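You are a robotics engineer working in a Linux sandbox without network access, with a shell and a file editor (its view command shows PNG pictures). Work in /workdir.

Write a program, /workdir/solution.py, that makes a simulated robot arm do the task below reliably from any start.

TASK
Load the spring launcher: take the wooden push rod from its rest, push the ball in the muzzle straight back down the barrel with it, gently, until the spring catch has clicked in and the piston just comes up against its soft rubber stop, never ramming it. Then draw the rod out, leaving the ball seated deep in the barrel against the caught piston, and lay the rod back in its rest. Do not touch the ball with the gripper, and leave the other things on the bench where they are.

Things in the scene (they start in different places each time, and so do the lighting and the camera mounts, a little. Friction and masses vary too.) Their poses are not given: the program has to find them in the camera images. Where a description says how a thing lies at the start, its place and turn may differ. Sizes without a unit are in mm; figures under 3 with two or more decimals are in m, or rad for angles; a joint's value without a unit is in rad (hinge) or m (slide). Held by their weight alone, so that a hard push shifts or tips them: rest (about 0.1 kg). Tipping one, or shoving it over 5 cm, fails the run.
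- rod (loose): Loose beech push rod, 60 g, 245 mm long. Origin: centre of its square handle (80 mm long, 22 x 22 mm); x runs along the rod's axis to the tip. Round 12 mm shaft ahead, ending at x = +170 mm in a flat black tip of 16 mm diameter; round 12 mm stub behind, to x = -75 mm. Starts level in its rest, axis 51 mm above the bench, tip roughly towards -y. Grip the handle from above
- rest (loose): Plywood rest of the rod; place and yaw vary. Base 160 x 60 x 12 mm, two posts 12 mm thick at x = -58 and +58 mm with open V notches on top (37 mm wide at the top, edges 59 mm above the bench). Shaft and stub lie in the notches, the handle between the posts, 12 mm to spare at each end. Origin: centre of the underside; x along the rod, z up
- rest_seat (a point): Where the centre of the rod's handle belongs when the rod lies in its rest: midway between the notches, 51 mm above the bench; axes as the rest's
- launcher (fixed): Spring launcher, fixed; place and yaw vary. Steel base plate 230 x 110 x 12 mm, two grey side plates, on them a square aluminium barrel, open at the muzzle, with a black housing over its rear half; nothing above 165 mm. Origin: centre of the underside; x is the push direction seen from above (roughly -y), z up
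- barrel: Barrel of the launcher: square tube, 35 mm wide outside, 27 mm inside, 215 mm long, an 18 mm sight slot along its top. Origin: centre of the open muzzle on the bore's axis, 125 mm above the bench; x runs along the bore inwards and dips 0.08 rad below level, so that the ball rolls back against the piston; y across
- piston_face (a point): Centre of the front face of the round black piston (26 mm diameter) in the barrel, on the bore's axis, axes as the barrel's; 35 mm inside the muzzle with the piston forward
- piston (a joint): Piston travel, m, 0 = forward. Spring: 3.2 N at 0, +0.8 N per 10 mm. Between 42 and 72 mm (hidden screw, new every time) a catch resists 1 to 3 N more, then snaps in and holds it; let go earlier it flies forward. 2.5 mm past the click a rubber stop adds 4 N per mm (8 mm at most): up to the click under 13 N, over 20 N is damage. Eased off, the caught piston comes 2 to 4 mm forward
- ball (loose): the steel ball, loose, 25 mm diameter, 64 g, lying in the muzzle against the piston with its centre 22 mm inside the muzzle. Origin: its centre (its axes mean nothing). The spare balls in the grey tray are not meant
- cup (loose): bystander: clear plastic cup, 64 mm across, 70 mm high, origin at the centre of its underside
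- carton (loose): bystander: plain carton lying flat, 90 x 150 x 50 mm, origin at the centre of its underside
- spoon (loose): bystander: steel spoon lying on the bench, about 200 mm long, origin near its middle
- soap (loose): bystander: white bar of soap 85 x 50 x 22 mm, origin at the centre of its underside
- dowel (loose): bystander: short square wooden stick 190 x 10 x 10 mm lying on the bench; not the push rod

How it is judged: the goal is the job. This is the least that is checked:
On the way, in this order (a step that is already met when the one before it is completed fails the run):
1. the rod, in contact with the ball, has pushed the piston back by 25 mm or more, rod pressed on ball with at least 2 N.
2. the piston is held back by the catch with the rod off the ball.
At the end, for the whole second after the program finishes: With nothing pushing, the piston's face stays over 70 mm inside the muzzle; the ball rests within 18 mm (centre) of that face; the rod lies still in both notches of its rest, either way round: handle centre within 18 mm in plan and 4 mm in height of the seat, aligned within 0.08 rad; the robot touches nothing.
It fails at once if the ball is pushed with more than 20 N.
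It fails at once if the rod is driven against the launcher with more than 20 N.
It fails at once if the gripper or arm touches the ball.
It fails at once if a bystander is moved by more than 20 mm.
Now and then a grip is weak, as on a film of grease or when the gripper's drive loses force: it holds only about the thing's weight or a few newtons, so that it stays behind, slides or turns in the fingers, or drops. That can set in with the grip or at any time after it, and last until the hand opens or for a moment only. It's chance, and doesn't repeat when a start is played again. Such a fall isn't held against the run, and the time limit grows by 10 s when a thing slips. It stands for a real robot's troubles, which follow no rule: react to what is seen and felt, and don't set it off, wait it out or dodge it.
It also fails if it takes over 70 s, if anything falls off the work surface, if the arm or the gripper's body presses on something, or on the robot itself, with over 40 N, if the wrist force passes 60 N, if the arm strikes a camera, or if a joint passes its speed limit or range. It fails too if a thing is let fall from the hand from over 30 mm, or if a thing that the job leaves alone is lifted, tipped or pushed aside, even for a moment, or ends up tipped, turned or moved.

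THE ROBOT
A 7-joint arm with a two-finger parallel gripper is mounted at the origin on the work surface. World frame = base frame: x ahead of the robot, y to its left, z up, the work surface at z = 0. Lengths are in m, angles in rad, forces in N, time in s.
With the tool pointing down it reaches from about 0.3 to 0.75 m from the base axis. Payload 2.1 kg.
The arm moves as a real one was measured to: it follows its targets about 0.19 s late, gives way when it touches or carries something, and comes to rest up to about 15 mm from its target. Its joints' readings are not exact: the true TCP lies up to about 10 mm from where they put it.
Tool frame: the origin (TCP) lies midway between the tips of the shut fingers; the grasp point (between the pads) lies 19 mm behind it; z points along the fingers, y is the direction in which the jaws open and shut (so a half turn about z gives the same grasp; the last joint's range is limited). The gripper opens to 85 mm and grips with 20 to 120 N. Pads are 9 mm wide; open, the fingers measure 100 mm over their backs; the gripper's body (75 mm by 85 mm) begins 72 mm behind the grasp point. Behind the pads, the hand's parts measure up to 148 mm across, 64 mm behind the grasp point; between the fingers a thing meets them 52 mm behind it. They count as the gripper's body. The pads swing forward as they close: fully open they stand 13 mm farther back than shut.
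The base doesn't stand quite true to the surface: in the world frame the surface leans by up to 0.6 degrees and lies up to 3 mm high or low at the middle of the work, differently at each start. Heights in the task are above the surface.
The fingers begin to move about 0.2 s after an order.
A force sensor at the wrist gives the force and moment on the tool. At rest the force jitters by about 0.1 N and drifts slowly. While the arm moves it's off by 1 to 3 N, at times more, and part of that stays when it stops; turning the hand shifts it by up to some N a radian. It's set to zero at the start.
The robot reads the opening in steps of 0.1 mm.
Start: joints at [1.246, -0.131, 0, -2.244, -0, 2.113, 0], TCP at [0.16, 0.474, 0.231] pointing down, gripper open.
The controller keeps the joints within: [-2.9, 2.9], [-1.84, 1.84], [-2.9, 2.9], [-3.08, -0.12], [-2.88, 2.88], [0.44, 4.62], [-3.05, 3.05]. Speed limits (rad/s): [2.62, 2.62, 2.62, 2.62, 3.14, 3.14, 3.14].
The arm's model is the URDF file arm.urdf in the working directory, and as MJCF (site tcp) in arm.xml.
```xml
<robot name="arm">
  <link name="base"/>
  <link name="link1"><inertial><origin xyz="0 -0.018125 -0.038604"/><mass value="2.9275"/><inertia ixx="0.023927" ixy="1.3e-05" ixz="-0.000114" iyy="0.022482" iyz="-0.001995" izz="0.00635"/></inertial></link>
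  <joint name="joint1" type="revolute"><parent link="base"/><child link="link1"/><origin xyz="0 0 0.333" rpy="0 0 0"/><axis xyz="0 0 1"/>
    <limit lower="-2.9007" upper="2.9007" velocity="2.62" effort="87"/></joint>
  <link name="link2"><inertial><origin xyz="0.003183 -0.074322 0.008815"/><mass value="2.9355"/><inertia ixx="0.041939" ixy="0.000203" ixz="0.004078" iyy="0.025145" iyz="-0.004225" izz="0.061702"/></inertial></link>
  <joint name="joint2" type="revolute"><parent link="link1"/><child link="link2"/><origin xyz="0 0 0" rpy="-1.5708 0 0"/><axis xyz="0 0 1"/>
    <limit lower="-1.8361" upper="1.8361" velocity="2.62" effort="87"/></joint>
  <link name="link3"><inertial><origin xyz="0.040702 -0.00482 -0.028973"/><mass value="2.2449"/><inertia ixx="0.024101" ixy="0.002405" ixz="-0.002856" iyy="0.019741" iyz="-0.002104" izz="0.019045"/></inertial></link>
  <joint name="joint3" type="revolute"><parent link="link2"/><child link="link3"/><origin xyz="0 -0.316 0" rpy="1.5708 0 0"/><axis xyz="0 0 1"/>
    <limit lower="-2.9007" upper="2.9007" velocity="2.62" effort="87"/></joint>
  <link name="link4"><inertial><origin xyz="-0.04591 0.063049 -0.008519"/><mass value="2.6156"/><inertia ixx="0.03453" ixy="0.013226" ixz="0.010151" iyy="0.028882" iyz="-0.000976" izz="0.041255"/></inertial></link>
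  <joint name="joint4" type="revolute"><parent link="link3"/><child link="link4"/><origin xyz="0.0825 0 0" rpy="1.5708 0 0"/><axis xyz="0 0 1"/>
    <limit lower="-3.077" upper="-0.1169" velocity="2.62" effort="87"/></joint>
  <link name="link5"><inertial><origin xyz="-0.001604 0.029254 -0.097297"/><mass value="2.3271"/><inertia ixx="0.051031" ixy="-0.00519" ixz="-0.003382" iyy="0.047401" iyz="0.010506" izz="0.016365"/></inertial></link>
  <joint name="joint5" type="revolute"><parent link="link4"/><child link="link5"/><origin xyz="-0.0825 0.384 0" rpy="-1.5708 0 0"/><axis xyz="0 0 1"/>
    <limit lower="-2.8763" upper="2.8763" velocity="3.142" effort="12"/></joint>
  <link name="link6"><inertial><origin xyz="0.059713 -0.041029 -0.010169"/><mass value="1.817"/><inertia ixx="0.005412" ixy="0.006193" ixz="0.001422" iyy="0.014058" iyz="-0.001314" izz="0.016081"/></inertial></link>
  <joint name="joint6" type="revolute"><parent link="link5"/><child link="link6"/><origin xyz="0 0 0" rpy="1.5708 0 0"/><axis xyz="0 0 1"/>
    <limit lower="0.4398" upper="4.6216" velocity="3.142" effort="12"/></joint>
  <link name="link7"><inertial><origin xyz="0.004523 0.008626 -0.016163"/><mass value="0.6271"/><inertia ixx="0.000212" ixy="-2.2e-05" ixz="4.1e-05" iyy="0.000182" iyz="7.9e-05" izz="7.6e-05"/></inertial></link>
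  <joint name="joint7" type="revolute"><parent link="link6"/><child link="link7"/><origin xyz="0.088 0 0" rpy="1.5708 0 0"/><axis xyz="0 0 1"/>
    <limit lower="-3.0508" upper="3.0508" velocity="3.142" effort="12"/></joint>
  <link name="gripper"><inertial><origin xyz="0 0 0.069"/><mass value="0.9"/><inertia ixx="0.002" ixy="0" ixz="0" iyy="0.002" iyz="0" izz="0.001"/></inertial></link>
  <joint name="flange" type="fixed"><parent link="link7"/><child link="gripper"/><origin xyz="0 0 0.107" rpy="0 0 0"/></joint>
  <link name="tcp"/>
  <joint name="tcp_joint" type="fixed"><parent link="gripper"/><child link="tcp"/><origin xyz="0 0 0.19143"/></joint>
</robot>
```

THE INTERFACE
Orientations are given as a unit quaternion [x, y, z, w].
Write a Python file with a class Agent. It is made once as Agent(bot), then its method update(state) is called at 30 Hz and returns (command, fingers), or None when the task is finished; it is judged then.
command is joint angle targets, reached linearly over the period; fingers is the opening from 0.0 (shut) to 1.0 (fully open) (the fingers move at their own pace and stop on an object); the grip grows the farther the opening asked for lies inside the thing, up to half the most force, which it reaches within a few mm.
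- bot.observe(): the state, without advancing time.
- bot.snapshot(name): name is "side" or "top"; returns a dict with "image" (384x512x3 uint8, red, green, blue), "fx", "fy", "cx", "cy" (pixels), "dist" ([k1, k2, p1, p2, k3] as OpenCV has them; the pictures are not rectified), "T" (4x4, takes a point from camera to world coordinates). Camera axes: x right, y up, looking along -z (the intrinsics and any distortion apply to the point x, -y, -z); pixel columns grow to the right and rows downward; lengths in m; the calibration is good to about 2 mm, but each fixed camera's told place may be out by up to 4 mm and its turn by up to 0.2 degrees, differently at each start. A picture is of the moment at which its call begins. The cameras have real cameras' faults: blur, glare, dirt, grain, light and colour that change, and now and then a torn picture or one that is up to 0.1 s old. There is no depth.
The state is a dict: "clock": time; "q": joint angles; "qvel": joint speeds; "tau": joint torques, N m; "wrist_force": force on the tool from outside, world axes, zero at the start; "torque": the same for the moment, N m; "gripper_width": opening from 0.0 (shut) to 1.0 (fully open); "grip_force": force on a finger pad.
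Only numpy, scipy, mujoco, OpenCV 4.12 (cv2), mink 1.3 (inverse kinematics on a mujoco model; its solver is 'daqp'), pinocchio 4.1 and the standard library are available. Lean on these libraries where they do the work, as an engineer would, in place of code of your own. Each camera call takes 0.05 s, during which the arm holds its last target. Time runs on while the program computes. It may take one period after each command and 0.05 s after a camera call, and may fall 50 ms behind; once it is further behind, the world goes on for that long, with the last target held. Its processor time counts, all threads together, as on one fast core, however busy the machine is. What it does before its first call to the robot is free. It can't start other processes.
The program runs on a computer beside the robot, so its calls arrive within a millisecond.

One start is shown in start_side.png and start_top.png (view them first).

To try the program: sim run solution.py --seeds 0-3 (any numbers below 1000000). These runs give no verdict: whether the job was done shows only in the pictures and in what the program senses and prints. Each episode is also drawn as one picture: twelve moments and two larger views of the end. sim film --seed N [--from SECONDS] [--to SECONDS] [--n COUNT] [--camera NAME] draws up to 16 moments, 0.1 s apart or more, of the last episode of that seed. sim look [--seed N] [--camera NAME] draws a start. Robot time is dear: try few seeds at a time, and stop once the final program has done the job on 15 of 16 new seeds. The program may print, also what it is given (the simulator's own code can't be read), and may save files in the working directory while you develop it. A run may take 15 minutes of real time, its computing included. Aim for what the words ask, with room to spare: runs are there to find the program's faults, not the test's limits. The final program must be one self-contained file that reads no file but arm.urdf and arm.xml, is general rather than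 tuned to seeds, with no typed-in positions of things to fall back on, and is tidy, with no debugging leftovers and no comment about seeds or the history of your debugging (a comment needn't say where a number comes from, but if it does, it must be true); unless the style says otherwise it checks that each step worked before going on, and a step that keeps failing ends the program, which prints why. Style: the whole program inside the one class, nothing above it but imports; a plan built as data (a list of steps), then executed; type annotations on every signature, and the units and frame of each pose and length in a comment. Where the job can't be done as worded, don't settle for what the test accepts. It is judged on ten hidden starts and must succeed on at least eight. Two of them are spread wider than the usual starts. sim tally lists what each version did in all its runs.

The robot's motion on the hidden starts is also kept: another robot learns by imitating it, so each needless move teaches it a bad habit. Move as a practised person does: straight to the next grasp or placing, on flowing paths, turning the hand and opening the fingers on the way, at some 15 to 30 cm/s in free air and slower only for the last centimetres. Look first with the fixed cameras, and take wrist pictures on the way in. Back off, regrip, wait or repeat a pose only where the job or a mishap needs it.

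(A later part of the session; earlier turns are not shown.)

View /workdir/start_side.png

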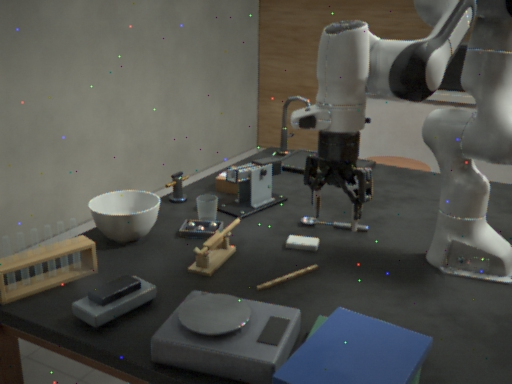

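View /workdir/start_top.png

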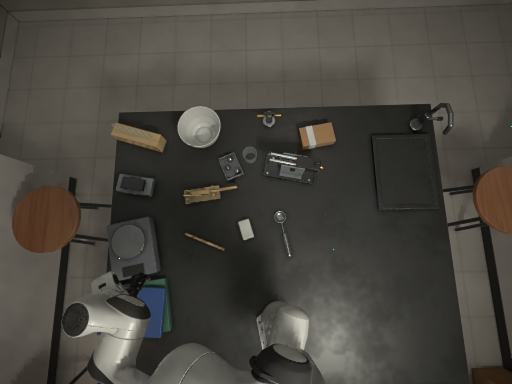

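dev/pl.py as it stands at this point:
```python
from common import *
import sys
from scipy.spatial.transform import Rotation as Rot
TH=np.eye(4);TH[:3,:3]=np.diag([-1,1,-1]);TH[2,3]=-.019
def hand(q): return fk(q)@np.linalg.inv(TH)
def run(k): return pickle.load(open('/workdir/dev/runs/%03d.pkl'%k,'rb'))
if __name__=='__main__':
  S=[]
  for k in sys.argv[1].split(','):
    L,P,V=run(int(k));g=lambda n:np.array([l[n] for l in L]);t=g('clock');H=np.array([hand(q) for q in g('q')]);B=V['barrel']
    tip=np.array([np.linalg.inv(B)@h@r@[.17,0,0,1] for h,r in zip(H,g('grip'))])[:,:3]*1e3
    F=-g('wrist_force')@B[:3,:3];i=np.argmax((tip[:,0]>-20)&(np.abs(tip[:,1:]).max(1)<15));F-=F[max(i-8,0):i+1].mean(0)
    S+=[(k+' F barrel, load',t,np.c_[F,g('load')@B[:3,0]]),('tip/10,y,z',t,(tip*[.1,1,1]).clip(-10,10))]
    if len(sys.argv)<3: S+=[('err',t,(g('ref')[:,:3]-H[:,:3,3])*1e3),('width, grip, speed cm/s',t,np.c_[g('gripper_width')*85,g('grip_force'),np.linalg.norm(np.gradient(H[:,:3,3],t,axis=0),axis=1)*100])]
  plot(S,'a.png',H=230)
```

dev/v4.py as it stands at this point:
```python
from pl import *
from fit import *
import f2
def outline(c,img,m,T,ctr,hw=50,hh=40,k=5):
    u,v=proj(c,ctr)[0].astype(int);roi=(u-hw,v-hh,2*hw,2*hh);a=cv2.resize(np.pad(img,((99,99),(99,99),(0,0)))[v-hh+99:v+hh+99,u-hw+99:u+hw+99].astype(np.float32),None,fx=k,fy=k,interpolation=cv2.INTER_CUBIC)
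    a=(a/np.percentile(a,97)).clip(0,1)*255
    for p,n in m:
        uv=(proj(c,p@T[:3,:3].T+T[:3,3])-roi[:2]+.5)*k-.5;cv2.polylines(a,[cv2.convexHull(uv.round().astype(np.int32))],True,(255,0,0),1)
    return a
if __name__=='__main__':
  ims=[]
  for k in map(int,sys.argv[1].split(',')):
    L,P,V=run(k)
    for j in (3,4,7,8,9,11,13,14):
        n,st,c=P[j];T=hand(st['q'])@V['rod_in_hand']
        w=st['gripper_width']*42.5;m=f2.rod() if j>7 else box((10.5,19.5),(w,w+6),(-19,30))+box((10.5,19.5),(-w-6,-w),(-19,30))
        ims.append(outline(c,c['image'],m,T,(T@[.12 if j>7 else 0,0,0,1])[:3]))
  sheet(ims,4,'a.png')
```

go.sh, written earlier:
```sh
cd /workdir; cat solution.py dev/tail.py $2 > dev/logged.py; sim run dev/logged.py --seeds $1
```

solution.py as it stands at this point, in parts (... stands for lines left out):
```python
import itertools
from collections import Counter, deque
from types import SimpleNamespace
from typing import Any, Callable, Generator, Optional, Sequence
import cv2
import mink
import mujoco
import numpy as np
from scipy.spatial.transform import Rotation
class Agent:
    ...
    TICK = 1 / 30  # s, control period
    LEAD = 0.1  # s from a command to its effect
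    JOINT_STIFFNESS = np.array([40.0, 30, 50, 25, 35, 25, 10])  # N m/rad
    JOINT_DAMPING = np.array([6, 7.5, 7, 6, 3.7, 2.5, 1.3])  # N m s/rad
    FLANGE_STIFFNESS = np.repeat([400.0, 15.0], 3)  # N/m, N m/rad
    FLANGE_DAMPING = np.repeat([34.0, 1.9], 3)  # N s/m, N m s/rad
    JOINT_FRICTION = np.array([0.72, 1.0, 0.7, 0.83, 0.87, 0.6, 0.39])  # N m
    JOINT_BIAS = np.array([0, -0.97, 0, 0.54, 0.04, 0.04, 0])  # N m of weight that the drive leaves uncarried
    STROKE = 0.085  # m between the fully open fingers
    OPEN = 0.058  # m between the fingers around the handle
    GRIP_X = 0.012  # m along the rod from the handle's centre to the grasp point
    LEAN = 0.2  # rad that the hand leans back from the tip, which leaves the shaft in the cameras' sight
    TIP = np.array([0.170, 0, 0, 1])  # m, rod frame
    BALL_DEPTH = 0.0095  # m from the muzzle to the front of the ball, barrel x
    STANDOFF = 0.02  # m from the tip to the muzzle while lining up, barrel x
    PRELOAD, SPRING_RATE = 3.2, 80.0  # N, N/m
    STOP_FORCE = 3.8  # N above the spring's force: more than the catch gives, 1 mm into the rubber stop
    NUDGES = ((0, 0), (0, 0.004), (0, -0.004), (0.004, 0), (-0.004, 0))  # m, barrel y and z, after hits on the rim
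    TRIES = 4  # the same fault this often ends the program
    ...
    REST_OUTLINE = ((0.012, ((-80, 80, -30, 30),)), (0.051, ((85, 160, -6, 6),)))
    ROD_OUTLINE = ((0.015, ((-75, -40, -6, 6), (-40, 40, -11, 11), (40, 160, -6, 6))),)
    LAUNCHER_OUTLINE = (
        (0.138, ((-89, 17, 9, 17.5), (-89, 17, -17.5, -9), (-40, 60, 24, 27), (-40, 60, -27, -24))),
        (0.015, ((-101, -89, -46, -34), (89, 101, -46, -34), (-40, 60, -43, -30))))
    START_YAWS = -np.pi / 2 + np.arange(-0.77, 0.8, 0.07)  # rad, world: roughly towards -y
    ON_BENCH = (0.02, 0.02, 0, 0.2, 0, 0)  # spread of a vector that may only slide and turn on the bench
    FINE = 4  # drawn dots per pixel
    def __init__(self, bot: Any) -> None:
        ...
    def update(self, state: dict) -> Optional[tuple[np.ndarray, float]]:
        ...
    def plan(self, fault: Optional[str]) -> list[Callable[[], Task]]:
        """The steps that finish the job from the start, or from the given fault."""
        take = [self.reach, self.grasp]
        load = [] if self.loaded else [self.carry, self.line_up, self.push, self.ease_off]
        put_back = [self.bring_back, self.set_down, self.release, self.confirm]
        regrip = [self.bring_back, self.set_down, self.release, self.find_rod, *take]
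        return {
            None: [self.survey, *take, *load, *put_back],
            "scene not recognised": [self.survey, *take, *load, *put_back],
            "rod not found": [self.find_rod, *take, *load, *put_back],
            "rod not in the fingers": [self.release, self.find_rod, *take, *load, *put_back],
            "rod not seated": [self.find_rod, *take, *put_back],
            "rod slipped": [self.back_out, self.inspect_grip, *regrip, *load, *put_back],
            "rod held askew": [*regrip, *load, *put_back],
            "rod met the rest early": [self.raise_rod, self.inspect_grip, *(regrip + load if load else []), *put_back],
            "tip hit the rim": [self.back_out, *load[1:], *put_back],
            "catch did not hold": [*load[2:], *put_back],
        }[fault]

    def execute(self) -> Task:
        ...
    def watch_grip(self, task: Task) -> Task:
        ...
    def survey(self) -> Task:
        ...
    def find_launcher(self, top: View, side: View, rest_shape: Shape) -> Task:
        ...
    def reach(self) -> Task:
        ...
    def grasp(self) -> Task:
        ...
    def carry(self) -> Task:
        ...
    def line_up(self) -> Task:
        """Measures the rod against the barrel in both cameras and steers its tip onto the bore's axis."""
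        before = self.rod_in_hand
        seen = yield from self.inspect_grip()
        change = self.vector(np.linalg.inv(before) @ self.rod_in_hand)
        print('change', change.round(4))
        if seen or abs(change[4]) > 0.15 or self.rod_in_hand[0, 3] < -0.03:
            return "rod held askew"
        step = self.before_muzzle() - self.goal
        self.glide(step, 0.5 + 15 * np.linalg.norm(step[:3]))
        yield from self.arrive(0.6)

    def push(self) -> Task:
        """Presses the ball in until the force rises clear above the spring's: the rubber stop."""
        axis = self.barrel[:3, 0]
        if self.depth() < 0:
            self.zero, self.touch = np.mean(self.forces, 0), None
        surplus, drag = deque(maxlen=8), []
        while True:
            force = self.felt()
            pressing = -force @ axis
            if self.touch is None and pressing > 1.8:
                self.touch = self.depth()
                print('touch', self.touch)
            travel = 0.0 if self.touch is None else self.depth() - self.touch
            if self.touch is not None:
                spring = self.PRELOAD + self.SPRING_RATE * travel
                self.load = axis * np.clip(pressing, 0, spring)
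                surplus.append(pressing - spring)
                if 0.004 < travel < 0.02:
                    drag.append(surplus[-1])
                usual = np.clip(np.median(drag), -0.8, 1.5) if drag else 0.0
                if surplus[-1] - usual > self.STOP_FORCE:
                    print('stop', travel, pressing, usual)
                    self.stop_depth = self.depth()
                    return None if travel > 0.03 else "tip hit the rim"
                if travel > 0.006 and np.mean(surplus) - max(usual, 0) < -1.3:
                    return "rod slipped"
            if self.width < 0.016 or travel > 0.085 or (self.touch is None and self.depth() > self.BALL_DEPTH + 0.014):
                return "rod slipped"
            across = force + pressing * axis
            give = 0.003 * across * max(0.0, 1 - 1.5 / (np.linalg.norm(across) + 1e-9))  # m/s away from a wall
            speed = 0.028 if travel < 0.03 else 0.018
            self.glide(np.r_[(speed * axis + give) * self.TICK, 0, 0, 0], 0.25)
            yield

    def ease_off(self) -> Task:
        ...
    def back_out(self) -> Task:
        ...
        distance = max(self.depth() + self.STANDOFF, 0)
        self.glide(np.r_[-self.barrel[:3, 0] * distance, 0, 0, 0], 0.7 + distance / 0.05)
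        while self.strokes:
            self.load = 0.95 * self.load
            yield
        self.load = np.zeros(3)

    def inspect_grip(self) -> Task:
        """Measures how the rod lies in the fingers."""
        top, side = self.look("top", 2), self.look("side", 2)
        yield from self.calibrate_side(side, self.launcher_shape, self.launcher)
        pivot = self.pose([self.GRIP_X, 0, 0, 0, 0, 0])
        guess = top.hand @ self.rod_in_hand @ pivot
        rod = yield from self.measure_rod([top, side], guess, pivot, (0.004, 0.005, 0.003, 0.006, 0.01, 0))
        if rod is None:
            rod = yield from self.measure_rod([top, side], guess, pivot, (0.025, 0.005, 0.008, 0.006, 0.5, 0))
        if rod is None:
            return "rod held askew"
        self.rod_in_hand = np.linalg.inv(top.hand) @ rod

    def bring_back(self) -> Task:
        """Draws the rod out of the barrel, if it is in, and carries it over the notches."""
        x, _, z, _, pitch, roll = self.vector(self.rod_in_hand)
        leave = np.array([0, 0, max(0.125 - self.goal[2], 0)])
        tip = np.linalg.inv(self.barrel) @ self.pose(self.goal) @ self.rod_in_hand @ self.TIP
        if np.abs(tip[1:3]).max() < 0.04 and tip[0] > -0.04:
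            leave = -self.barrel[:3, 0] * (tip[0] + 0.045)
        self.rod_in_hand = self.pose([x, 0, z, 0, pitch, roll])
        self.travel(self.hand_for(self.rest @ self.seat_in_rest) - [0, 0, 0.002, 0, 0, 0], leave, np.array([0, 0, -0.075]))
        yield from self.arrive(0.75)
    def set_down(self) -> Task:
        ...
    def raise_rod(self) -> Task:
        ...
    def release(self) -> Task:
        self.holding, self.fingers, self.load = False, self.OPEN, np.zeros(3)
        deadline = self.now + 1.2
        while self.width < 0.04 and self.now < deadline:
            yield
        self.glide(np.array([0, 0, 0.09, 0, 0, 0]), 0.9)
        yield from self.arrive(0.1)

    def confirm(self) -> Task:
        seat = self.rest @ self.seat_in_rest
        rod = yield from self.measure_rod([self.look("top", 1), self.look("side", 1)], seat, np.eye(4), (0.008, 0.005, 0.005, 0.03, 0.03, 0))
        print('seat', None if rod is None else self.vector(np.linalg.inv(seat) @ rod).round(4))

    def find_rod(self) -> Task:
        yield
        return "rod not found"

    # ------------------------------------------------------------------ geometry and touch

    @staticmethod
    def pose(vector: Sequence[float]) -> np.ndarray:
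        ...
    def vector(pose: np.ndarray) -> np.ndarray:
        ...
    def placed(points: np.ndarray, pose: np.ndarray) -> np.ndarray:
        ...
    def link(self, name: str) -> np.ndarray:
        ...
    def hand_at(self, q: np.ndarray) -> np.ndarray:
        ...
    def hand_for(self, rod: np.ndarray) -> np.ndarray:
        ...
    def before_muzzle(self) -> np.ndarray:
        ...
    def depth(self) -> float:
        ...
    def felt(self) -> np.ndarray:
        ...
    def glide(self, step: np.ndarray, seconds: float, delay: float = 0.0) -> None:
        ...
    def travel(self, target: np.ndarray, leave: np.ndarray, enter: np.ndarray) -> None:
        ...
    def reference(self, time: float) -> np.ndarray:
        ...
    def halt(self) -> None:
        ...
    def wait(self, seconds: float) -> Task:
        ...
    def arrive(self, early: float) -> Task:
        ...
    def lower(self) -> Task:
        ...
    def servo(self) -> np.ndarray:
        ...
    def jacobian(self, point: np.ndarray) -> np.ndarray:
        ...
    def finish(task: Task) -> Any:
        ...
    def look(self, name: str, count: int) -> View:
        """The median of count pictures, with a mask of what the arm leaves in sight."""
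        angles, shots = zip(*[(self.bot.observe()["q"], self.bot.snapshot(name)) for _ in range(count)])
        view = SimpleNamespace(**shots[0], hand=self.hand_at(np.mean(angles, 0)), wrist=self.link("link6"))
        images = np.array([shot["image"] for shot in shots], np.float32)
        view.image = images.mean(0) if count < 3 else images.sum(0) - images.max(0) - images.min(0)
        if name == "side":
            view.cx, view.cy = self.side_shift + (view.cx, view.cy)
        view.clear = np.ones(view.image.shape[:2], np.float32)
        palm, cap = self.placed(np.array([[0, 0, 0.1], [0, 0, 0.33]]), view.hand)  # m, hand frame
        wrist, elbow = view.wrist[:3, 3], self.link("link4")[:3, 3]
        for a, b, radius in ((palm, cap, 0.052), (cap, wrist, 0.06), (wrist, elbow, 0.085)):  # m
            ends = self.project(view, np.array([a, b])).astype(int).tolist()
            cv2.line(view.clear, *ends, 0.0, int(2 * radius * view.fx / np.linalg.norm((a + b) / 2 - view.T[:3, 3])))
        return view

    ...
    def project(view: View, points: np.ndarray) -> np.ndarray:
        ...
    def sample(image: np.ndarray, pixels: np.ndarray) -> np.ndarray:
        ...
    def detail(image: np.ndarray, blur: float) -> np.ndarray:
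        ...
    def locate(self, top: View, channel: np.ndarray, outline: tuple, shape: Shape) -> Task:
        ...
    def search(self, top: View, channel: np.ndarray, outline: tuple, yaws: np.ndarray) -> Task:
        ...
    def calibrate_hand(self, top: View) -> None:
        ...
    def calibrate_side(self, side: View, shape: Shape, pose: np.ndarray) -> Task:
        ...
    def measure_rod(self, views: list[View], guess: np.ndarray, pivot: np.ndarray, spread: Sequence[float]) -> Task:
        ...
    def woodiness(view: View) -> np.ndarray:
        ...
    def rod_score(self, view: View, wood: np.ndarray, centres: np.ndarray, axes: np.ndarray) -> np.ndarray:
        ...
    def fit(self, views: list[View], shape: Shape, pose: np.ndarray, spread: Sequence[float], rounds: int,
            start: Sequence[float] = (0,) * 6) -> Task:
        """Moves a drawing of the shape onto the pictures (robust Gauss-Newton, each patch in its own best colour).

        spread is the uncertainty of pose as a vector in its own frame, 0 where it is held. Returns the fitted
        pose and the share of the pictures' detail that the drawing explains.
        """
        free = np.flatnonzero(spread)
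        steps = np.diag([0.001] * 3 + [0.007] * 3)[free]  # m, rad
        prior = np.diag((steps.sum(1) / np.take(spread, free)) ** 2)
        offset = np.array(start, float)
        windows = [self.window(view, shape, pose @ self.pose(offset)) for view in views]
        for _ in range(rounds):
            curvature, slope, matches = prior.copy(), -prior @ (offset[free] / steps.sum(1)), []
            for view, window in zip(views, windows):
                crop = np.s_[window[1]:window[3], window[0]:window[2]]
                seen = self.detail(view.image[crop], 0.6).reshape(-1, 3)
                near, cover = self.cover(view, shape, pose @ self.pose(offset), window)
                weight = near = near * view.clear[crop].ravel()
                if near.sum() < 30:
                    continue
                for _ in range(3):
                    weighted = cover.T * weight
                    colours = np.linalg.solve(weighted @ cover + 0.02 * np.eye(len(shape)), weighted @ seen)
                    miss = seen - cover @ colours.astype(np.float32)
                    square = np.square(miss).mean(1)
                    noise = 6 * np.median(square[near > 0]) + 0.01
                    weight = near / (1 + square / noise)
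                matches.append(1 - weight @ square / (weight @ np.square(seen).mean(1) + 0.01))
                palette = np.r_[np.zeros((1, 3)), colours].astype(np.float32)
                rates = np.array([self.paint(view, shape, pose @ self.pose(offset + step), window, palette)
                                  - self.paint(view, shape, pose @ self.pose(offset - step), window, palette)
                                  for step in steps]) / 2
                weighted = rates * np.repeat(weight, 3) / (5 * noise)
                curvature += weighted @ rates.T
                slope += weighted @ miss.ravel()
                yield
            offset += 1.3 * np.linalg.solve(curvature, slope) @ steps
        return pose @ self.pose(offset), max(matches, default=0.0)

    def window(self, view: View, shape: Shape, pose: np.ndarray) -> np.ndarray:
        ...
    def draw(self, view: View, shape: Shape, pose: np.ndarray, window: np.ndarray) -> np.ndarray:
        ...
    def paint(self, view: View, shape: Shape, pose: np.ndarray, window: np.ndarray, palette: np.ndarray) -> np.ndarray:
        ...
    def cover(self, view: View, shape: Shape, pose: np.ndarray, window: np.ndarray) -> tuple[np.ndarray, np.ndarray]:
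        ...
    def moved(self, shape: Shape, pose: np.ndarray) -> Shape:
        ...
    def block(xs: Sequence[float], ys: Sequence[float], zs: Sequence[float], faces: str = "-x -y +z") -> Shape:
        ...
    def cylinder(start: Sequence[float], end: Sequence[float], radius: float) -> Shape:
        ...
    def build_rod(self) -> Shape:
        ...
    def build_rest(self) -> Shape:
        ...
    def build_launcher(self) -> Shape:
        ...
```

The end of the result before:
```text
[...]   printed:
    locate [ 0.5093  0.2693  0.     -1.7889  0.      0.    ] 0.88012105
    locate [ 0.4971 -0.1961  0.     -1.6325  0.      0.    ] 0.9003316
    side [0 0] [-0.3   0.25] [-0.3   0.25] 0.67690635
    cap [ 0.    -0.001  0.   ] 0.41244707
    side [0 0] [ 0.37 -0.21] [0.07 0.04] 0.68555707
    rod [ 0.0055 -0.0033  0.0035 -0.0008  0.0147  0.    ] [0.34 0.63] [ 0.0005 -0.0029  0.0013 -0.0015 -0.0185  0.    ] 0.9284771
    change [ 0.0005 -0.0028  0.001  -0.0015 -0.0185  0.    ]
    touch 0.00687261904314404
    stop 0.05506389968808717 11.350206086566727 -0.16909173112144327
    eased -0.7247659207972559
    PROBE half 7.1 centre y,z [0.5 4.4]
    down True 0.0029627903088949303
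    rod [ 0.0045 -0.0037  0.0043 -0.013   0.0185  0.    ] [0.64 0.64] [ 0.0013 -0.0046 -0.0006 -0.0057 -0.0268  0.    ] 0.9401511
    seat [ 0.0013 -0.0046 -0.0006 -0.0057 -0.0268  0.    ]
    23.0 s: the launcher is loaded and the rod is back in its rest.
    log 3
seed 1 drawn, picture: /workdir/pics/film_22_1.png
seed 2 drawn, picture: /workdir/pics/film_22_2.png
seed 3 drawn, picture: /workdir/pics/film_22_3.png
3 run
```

```bash
cd /workdir/dev; cat > off.py <<'E'
# offline replay of logged pictures through the program's own vision
from pl import *
import os,importlib,time
os.chdir('/workdir');sys.path.insert(0,'/workdir');import solution
from v4 import outline
np.set_printoptions(precision=4,suppress=True,linewidth=200)
class Bot:
    def __init__(s,P): s.P=list(P)
    def observe(s): return s.P[0][1]
    def snapshot(s,n):
        p=s.P.pop(0);assert p[0]==n,(n,p[0]);return p[2]
def agent(P):
    a=solution.Agent(Bot(P));a.now=0;a.goal=np.zeros(6);a.state=P[0][1];return a
E
cat > v5.py <<'E'
from off import *
ims=[]
for k in map(int,sys.argv[1].split(',')):
    L,P,V=run(k);a=agent(P[5:]);a.hand_shift=V['hand_shift'];a.side_shift=V['side_shift']
    g=[l['grip'] for l in L if l['clock']>P[8][1]['clock']+.6 or l is L[-1]][0]
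    for n in('top','side'):
        v=a.look(n,2);T=v.hand@g;c=vars(v);ctr=(T@[.08,0,0,1])[:3]
        ims.append(outline(c,v.image*(.6+.4*v.clear[...,None]),a.rod_shape[:1]+a.rod_shape[-1:],T,ctr))
        w=a.woodiness(v);ims.append(outline(c,np.dstack([w-w.min()]*3),[],T,ctr))
sheet(ims,4,'a.png')
E
python v5.py 2,3,4
```

View /workdir/dev/a.png

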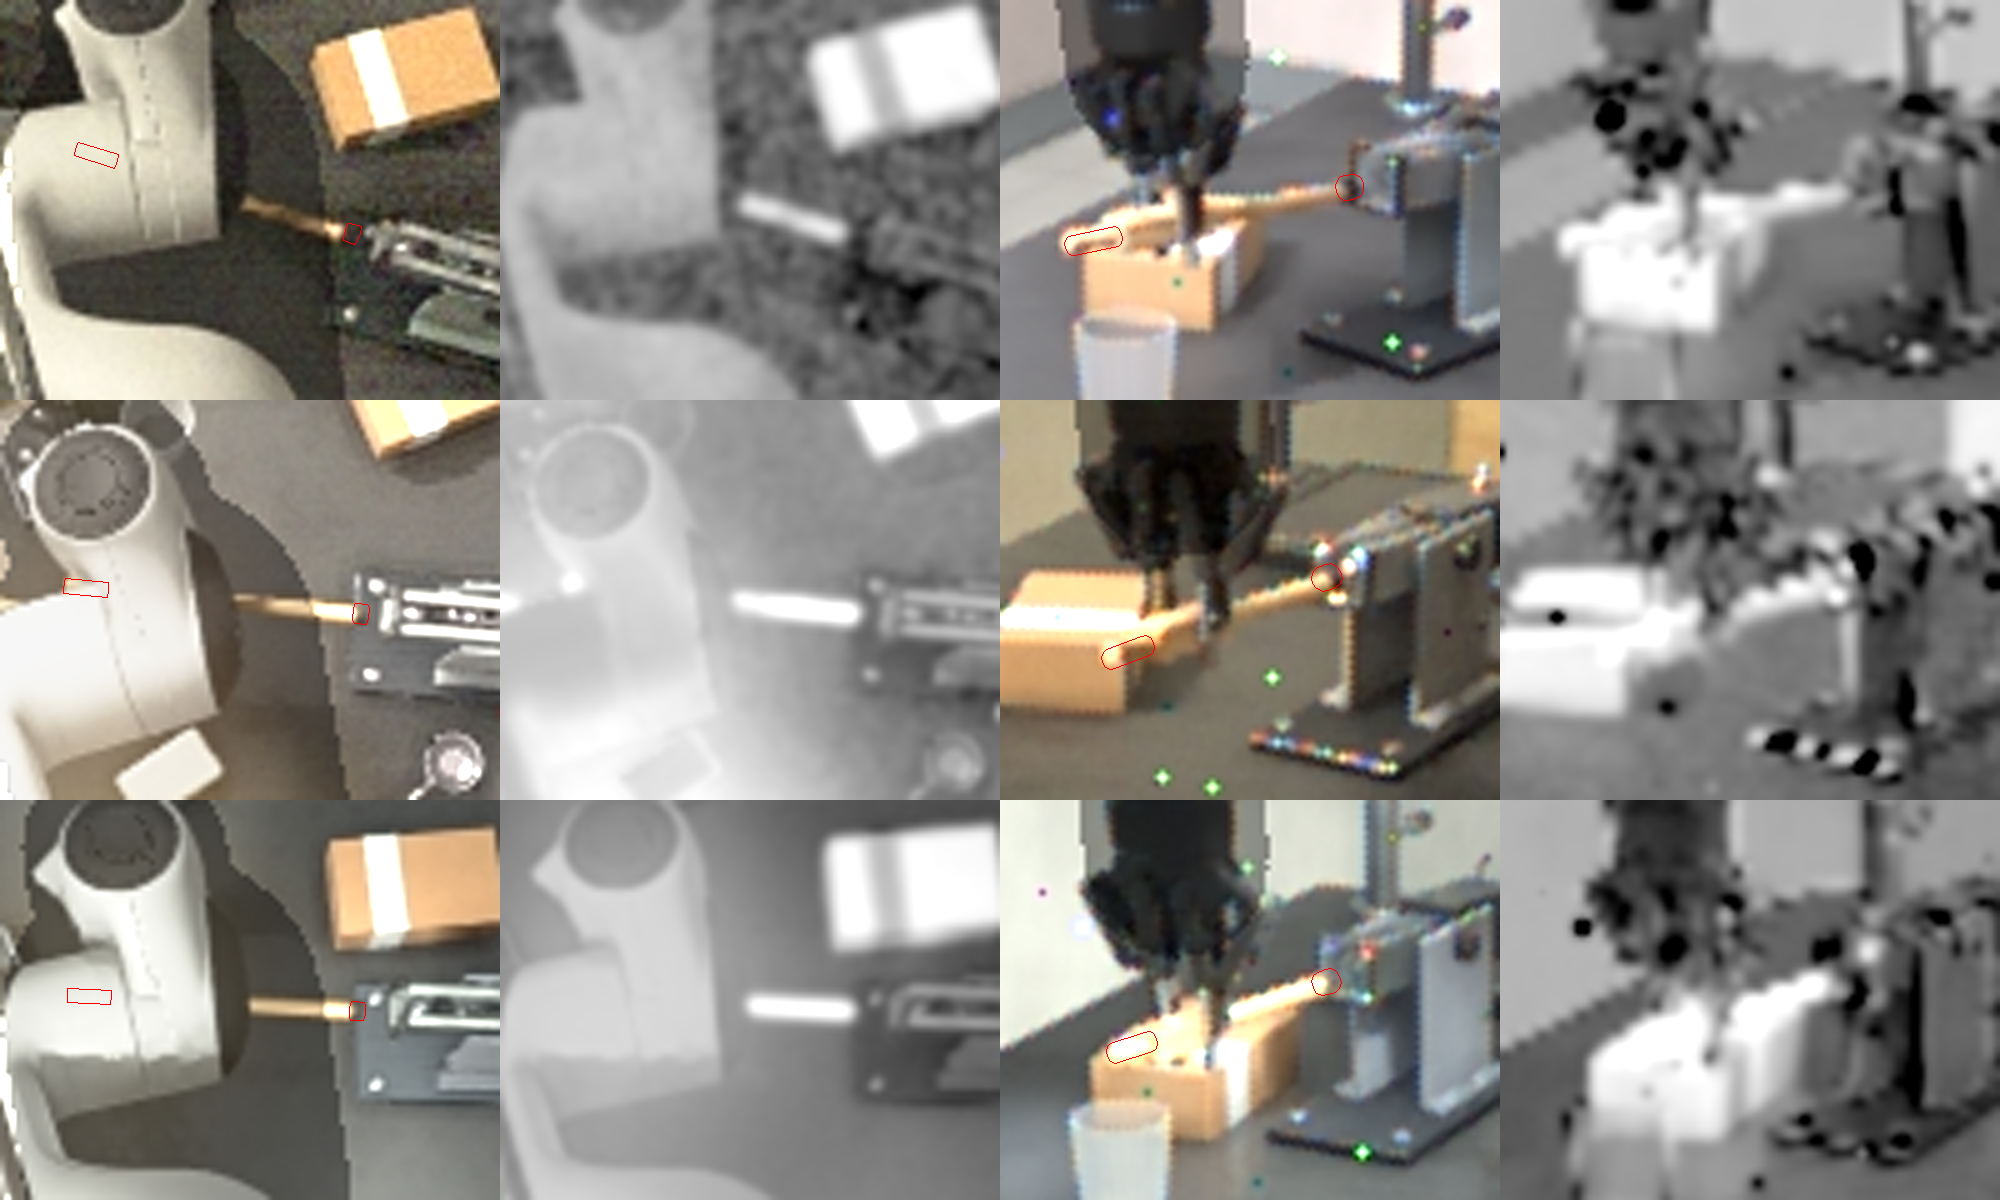

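```bash
cd /workdir; cat > dev/e1.py <<'E'
import re
s=open('solution.py').read()
def rep(a,b):
    global s
    assert s.count(a)==1,(s.count(a),a);s=s.replace(a,b)
def body(name,new):
    global s
    m=re.search(r'    def %s\(.*?(?=\n\n    (?:def |@|# -))'%name,s,re.S);s=s[:m.start()]+new.strip('\n')+s[m.end():]
def save(): open('solution.py','w').write(s)
E
cat > dev/e2.py <<'E'
exec(open('dev/e1.py').read())
rep('''        for a, b, radius in ((palm, cap, 0.052), (cap, wrist, 0.06), (wrist, elbow, 0.085)):  # m
            ends = self.project(view, np.array([a, b])).astype(int).tolist()
            cv2.line(view.clear, *ends, 0.0, int(2 * radius * view.fx / np.linalg.norm((a + b) / 2 - view.T[:3, 3])))
''','''        for start, end, radius in ((palm, cap, 0.05), (cap, wrist, 0.05), (wrist, elbow, 0.06)):  # m
            centres = np.linspace(start, end, 10)
            sizes = radius * view.fx / ((view.T[:3, 3] - centres) @ view.T[:3, 2])
            for pixel, size in zip(self.project(view, centres).round().astype(int).tolist(), sizes):
                cv2.circle(view.clear, pixel, round(size), 0.0, cv2.FILLED)
''')
body('inspect_grip','''
    def inspect_grip(self) -> Task:
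        """Measures how the rod lies in the fingers."""
        views = [self.look("top", 2), self.look("side", 2)]
        self.finish(self.calibrate_side(views[1], self.launcher_shape, self.launcher))
        yield
        expected = views[0].hand @ self.rod_in_hand
        spread = (0.004, 0.005, 0.0015, 0.005, 0.004, 0)
        rod, score = self.seek_rod(views, expected, spread)
        slipped, slipped_score = self.seek_rod(views, expected, (0.025, 0.005, 0.008, 0.005, 0.5, 0))
        if slipped_score > score + 0.3:
            rod, score, expected, spread = slipped, slipped_score, slipped, (0.006, 0.005, 0.005, 0.005, 0.04, 0)
        yield
        if score < 0.6:
            return "rod held askew"
        rod, _ = self.finish(self.fit(views, self.rod_shape, expected, spread, 4, rod))
        self.rod_in_hand = np.linalg.inv(views[0].hand) @ rod
''')
body('measure_rod','''
    def seek_rod(self, views: list[View], guess: np.ndarray, spread: Sequence[float]) -> tuple[np.ndarray, float]:
        """Rough pose of the rod within spread (a vector in its own frame) of guess, and its score: up to 1 a view."""
        maps = [self.woodiness(view) for view in views]
        random, best = np.random.default_rng(0), np.zeros(6)
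        for scale in (1.5, 0.6, 0.25):
            trials = best + scale * np.array(spread) * random.normal(size=(700, 6)) * random.random((700, 6)) ** 0.5
            trials[0] = best
            axes = Rotation.from_euler("ZYX", trials[:, 3:]).as_matrix()[:, :, 0] @ guess[:3, :3].T
            centres = self.placed(trials[:, :3], guess)
            scores = sum(self.rod_score(view, wood, centres, axes) for view, wood in zip(views, maps))
            choice = (scores - 0.01 * np.square(trials[:, :5] / spread[:5]).sum(1)).argmax()
            best = trials[choice]
        print('seek', best.round(4), scores[choice].round(2))
        return guess @ self.pose(best), scores[choice]
''')
rep("start: Sequence[float] = (0,) * 6) -> Task:","start: Optional[np.ndarray] = None) -> Task:")
rep("offset = np.array(start, float)","offset = np.zeros(6) if start is None else self.vector(np.linalg.inv(pose) @ start)")
body('confirm','''
    def confirm(self) -> Task:
        seat = self.rest @ self.seat_in_rest
        views = [self.look("top", 1), self.look("side", 1)]
        rod, score = self.seek_rod(views, seat, (0.008, 0.005, 0.005, 0.03, 0.03, 0))
        yield
''')
rep('''        if self.depth() < 0:
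            self.zero, self.touch = np.mean(self.forces, 0), None
''','')
rep('''        yield from self.arrive(0.6)

    def push''','''        self.zero, self.touch = np.mean(self.forces, 0), None
        yield from self.arrive(0.6)

    def push''')
save()
E
python dev/e2.py; cat >> dev/probe.py <<'E'
def _grasp(s):
    r = yield from _Base.grasp(s)
    yield from s.wait(.2)
    s.look('top', 2); s.look('side', 1); s.t_grasp = s.now
    yield
    return r
Agent.grasp = _grasp
E
bash dev/go.sh 4-11 dev/probe.py | grep -v -e locate -e drawn
```

```text
seed 4: ran (25.96 s, 0.19 s of it while the program computed)
  peaks (forces smoothed over 0.04 s; joint_speed as a share of its limit): {'wrist_N': 12.3, 'joint_speed': 0.31}
  printed:
    side [-2  2] [-0.1  -0.37] [-2.1   1.63] 0.7338325
    cap [-0.002 -0.002  0.   ] 0.51989365
    side [ 0 -1] [0.16 0.11] [-1.94  0.75] 0.8229909
    seek [ 0.0069 -0.0056 -0.0007 -0.0009  0.0001  0.    ] 1.1
    seek [ 0.0077 -0.005  -0.0011 -0.0013  0.0153  0.    ] 1.1
    change [-0.0006 -0.0064 -0.0007 -0.001  -0.0007  0.    ]
    touch 0.007223039560586841
    stop 0.051865419528624945 11.184379126594383 0.018713147103433414
    eased 0.0010453855461287796
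    PROBE half 7.0 centre y,z [ 0.3 -1. ]
    down True 0.0014557639619922347
    seek [ 0.0011 -0.0049 -0.0004  0.0038 -0.0012  0.    ] 0.81
    24.7 s: the launcher is loaded and the rod is back in its rest.
    log 7
seed 5: ran (25.49 s, 0.09 s of it while the program computed)
  peaks (forces smoothed over 0.04 s; joint_speed as a share of its limit): {'wrist_N': 11.84, 'joint_speed': 0.34}
  printed:
    side [ 2 -4] [-0.28 -0.02] [ 1.72 -4.02] 0.6171922
    cap [-0.001  0.     0.   ] 0.33803704
    side [-3  5] [ 0.26 -0.12] [-1.01  0.87] 0.75475526
    seek [ 0.0112 -0.005   0.0011 -0.0036  0.0019  0.    ] 1.18
    seek [ 0.0122 -0.0053  0.0022 -0.0006  0.0205  0.    ] 1.2
    change [ 0.0017 -0.0052  0.0023 -0.001   0.002   0.    ]
    touch 0.007885554662233618
    stop 0.04794292177198749 10.868948379555725 -0.00426955836490972
    eased -0.11104246810912836
    PROBE half 6.8 centre y,z [-0.1  2.7]
    down True 0.00392689880443986
    seek [ 0.0153 -0.0028  0.0054 -0.0243 -0.021   0.    ] 0.78
    24.2 s: the launcher is loaded and the rod is back in its rest.
    log 8
seed 6: ran (23.59 s, 0.26 s of it while the program computed)
  peaks (forces smoothed over 0.04 s; joint_speed as a share of its limit): {'wrist_N': 12.04, 'joint_speed': 0.31}
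  printed:
    side [-1 -1] [-0.18 -0.09] [-1.18 -1.09] 0.80756944
    cap [-0.004  0.     0.   ] 0.6449231
    side [1 0] [ 0.09 -0.21] [-0.09 -1.3 ] 0.85421354
    seek [ 0.0045 -0.0021  0.0017 -0.0023 -0.001   0.    ] 1.69
    seek [ 0.0131 -0.0013  0.0025 -0.0002  0.0244  0.    ] 1.7
    change [ 0.004  -0.0022  0.0029 -0.0027  0.0029 -0.    ]
    touch 0.005425699689651842
    stop 0.05600347685035316 11.229834117036651 -0.29360210043606916
    eased -0.5904467213884019
    PROBE half 6.9 centre y,z [-0.4  1.4]
    down True 0.004582956868820057
    seek [ 0.0047 -0.0017  0.0032 -0.0104 -0.0163  0.    ] 1.23
    22.3 s: the launcher is loaded and the rod is back in its rest.
    log 5
seed 7: ran (25.13 s, 0.07 s of it while the program computed)
  peaks (forces smoothed over 0.04 s; joint_speed as a share of its limit): {'wrist_N': 13.52, 'joint_speed': 0.26}
  printed:
    side [-3  0] [ 0.34 -0.2 ] [-2.66 -0.2 ] 0.698606
    cap [-0.004 -0.001  0.   ] 0.45055667
    side [1 0] [0.04 0.18] [-1.62 -0.02] 0.7018386
    seek [ 0.0072 -0.      0.0016 -0.0017  0.0004  0.    ] 1.44
    seek [ 0.0078  0.0003  0.0046 -0.0038  0.0254  0.    ] 1.49
    change [-0.0003  0.0002  0.0024  0.     -0.0032  0.    ]
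    touch 0.007464704439328701
    stop 0.071048002490777 13.074098324696095 0.12679716269499597
    eased -0.05613278602218914
    PROBE half 6.9 centre y,z [1.7 0.1]
    down True 0.003951531708626402
    seek [ 0.0073  0.0001 -0.0018 -0.0083 -0.0184  0.    ] 1.07
    23.8 s: the launcher is loaded and the rod is back in its rest.
    log 6
seed 8: ran (26.04 s, 0.24 s of it while the program computed)
  peaks (forces smoothed over 0.04 s; joint_speed as a share of its limit): {'wrist_N': 13.7, 'joint_speed': 0.44}
  printed:
    side [ 1 -1] [-0.19  0.24] [ 0.81 -0.76] 0.7463887
    cap [0.001 0.001 0.   ] 0.6479689
    side [0 1] [ 0.1  -0.27] [ 0.91 -0.03] 0.80109924
    seek [-0.0051 -0.0051 -0.0016 -0.0023  0.0002  0.    ] 1.49
    seek [-0.0051 -0.0049  0.     -0.0025  0.0335  0.    ] 1.52
    change [-0.009  -0.006  -0.0003 -0.0047 -0.0008 -0.    ]
    touch 0.005985525020871518
    stop 0.06814389608231723 12.881132924903893 0.18016911908931466
    eased -0.23028072301900457
    PROBE half 6.7 centre y,z [0.1 1. ]
    down True 0.0015520408494804905
    seek [ 0.0085 -0.0067 -0.0038 -0.0036 -0.0169  0.    ] 0.85
    24.7 s: the launcher is loaded and the rod is back in its rest.
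    log 10
seed 9: ran (27.17 s, 0.17 s of it while the program computed)
  peaks (forces smoothed over 0.04 s; joint_speed as a share of its limit): {'wrist_N': 14.37, 'joint_speed': 0.34}
  printed:
    side [0 4] [-0.06  0.24] [-0.06  4.24] 0.83427274
    cap [0.004 0.002 0.   ] 0.31843176
    side [-1 -1] [0.16 0.08] [-0.89  3.32] 0.7527271
    seek [ 0.0053 -0.0019  0.001  -0.0032 -0.001   0.    ] 1.28
    seek [ 0.0188 -0.0016  0.0022 -0.0038  0.0342  0.    ] 1.32
    change [-0.     -0.0026 -0.0005  0.0051 -0.0015 -0.    ]
    touch 0.008155266592415
    stop 0.07407729750001643 13.115303656977982 0.16317617762106074
    eased -0.3215519801159555
    PROBE half 6.9 centre y,z [0.6 0.1]
    down False 0.0011600318954217564
    seek [ 0.007  -0.0057  0.004   0.0106  0.0153  0.    ] 1.14
    25.9 s: the launcher is loaded and the rod is back in its rest.
    log 9
seed 10: ran (26.9 s)
  peaks (forces smoothed over 0.04 s; joint_speed as a share of its limit): {'wrist_N': 13.93, 'joint_speed': 0.38}
  printed:
    side [0 1] [ 0.26 -0.28] [0.26 0.72] 0.79038525
    cap [ 0.    -0.002  0.   ] 0.4759903
    side [-1  1] [0.02 0.13] [-0.73  1.85] 0.8133007
    seek [ 0.0071 -0.0048  0.0013 -0.0019  0.      0.    ] 1.62
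    seek [ 0.0107 -0.005   0.0031 -0.0023  0.0192  0.    ] 1.65
    change [ 0.0051 -0.0058  0.0022 -0.0021  0.0058 -0.    ]
    touch 0.006959149764838385
    stop 0.07217521358837078 13.525543365958903 0.4378020269885128
    eased -0.2726118835645733
    PROBE half 6.8 centre y,z [-0.9  0.2]
    down True 0.004005763496046373
    seek [ 0.0086 -0.0045  0.0039 -0.0044 -0.0074  0.    ] 1.07
    25.6 s: the launcher is loaded and the rod is back in its rest.
    log 12
seed 11: ran (25.79 s, 0.12 s of it while the program computed)
  peaks (forces smoothed over 0.04 s; joint_speed as a share of its limit): {'wrist_N': 10.99, 'joint_speed': 0.38}
  printed:
    side [-4  1] [ 0.12 -0.08] [-3.88  0.92] 0.7765441
    cap [-0.005  0.     0.   ] 0.25838032
    side [ 1 -1] [0.19 0.28] [-2.69  0.2 ] 0.778036
    seek [-0.001  -0.0014  0.0002 -0.0041  0.0006  0.    ] 1.07
    seek [ 0.0116 -0.0017  0.0054 -0.0005  0.075   0.    ] 1.18
    change [ 0.0003 -0.0018  0.0008 -0.0085  0.0018  0.    ]
    touch 0.006762693975269268
    stop 0.0467041856158809 10.325057938034483 -0.4392521276144308
    eased -0.7080790892793729
    PROBE half 6.9 centre y,z [-0.4  0.3]
    down True 0.0023535715722090705
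    seek [ 0.0015 -0.006   0.0001 -0.0213  0.02    0.    ] 1.02
    24.5 s: the launcher is loaded and the rod is back in its rest.
    log 11
8 run
```

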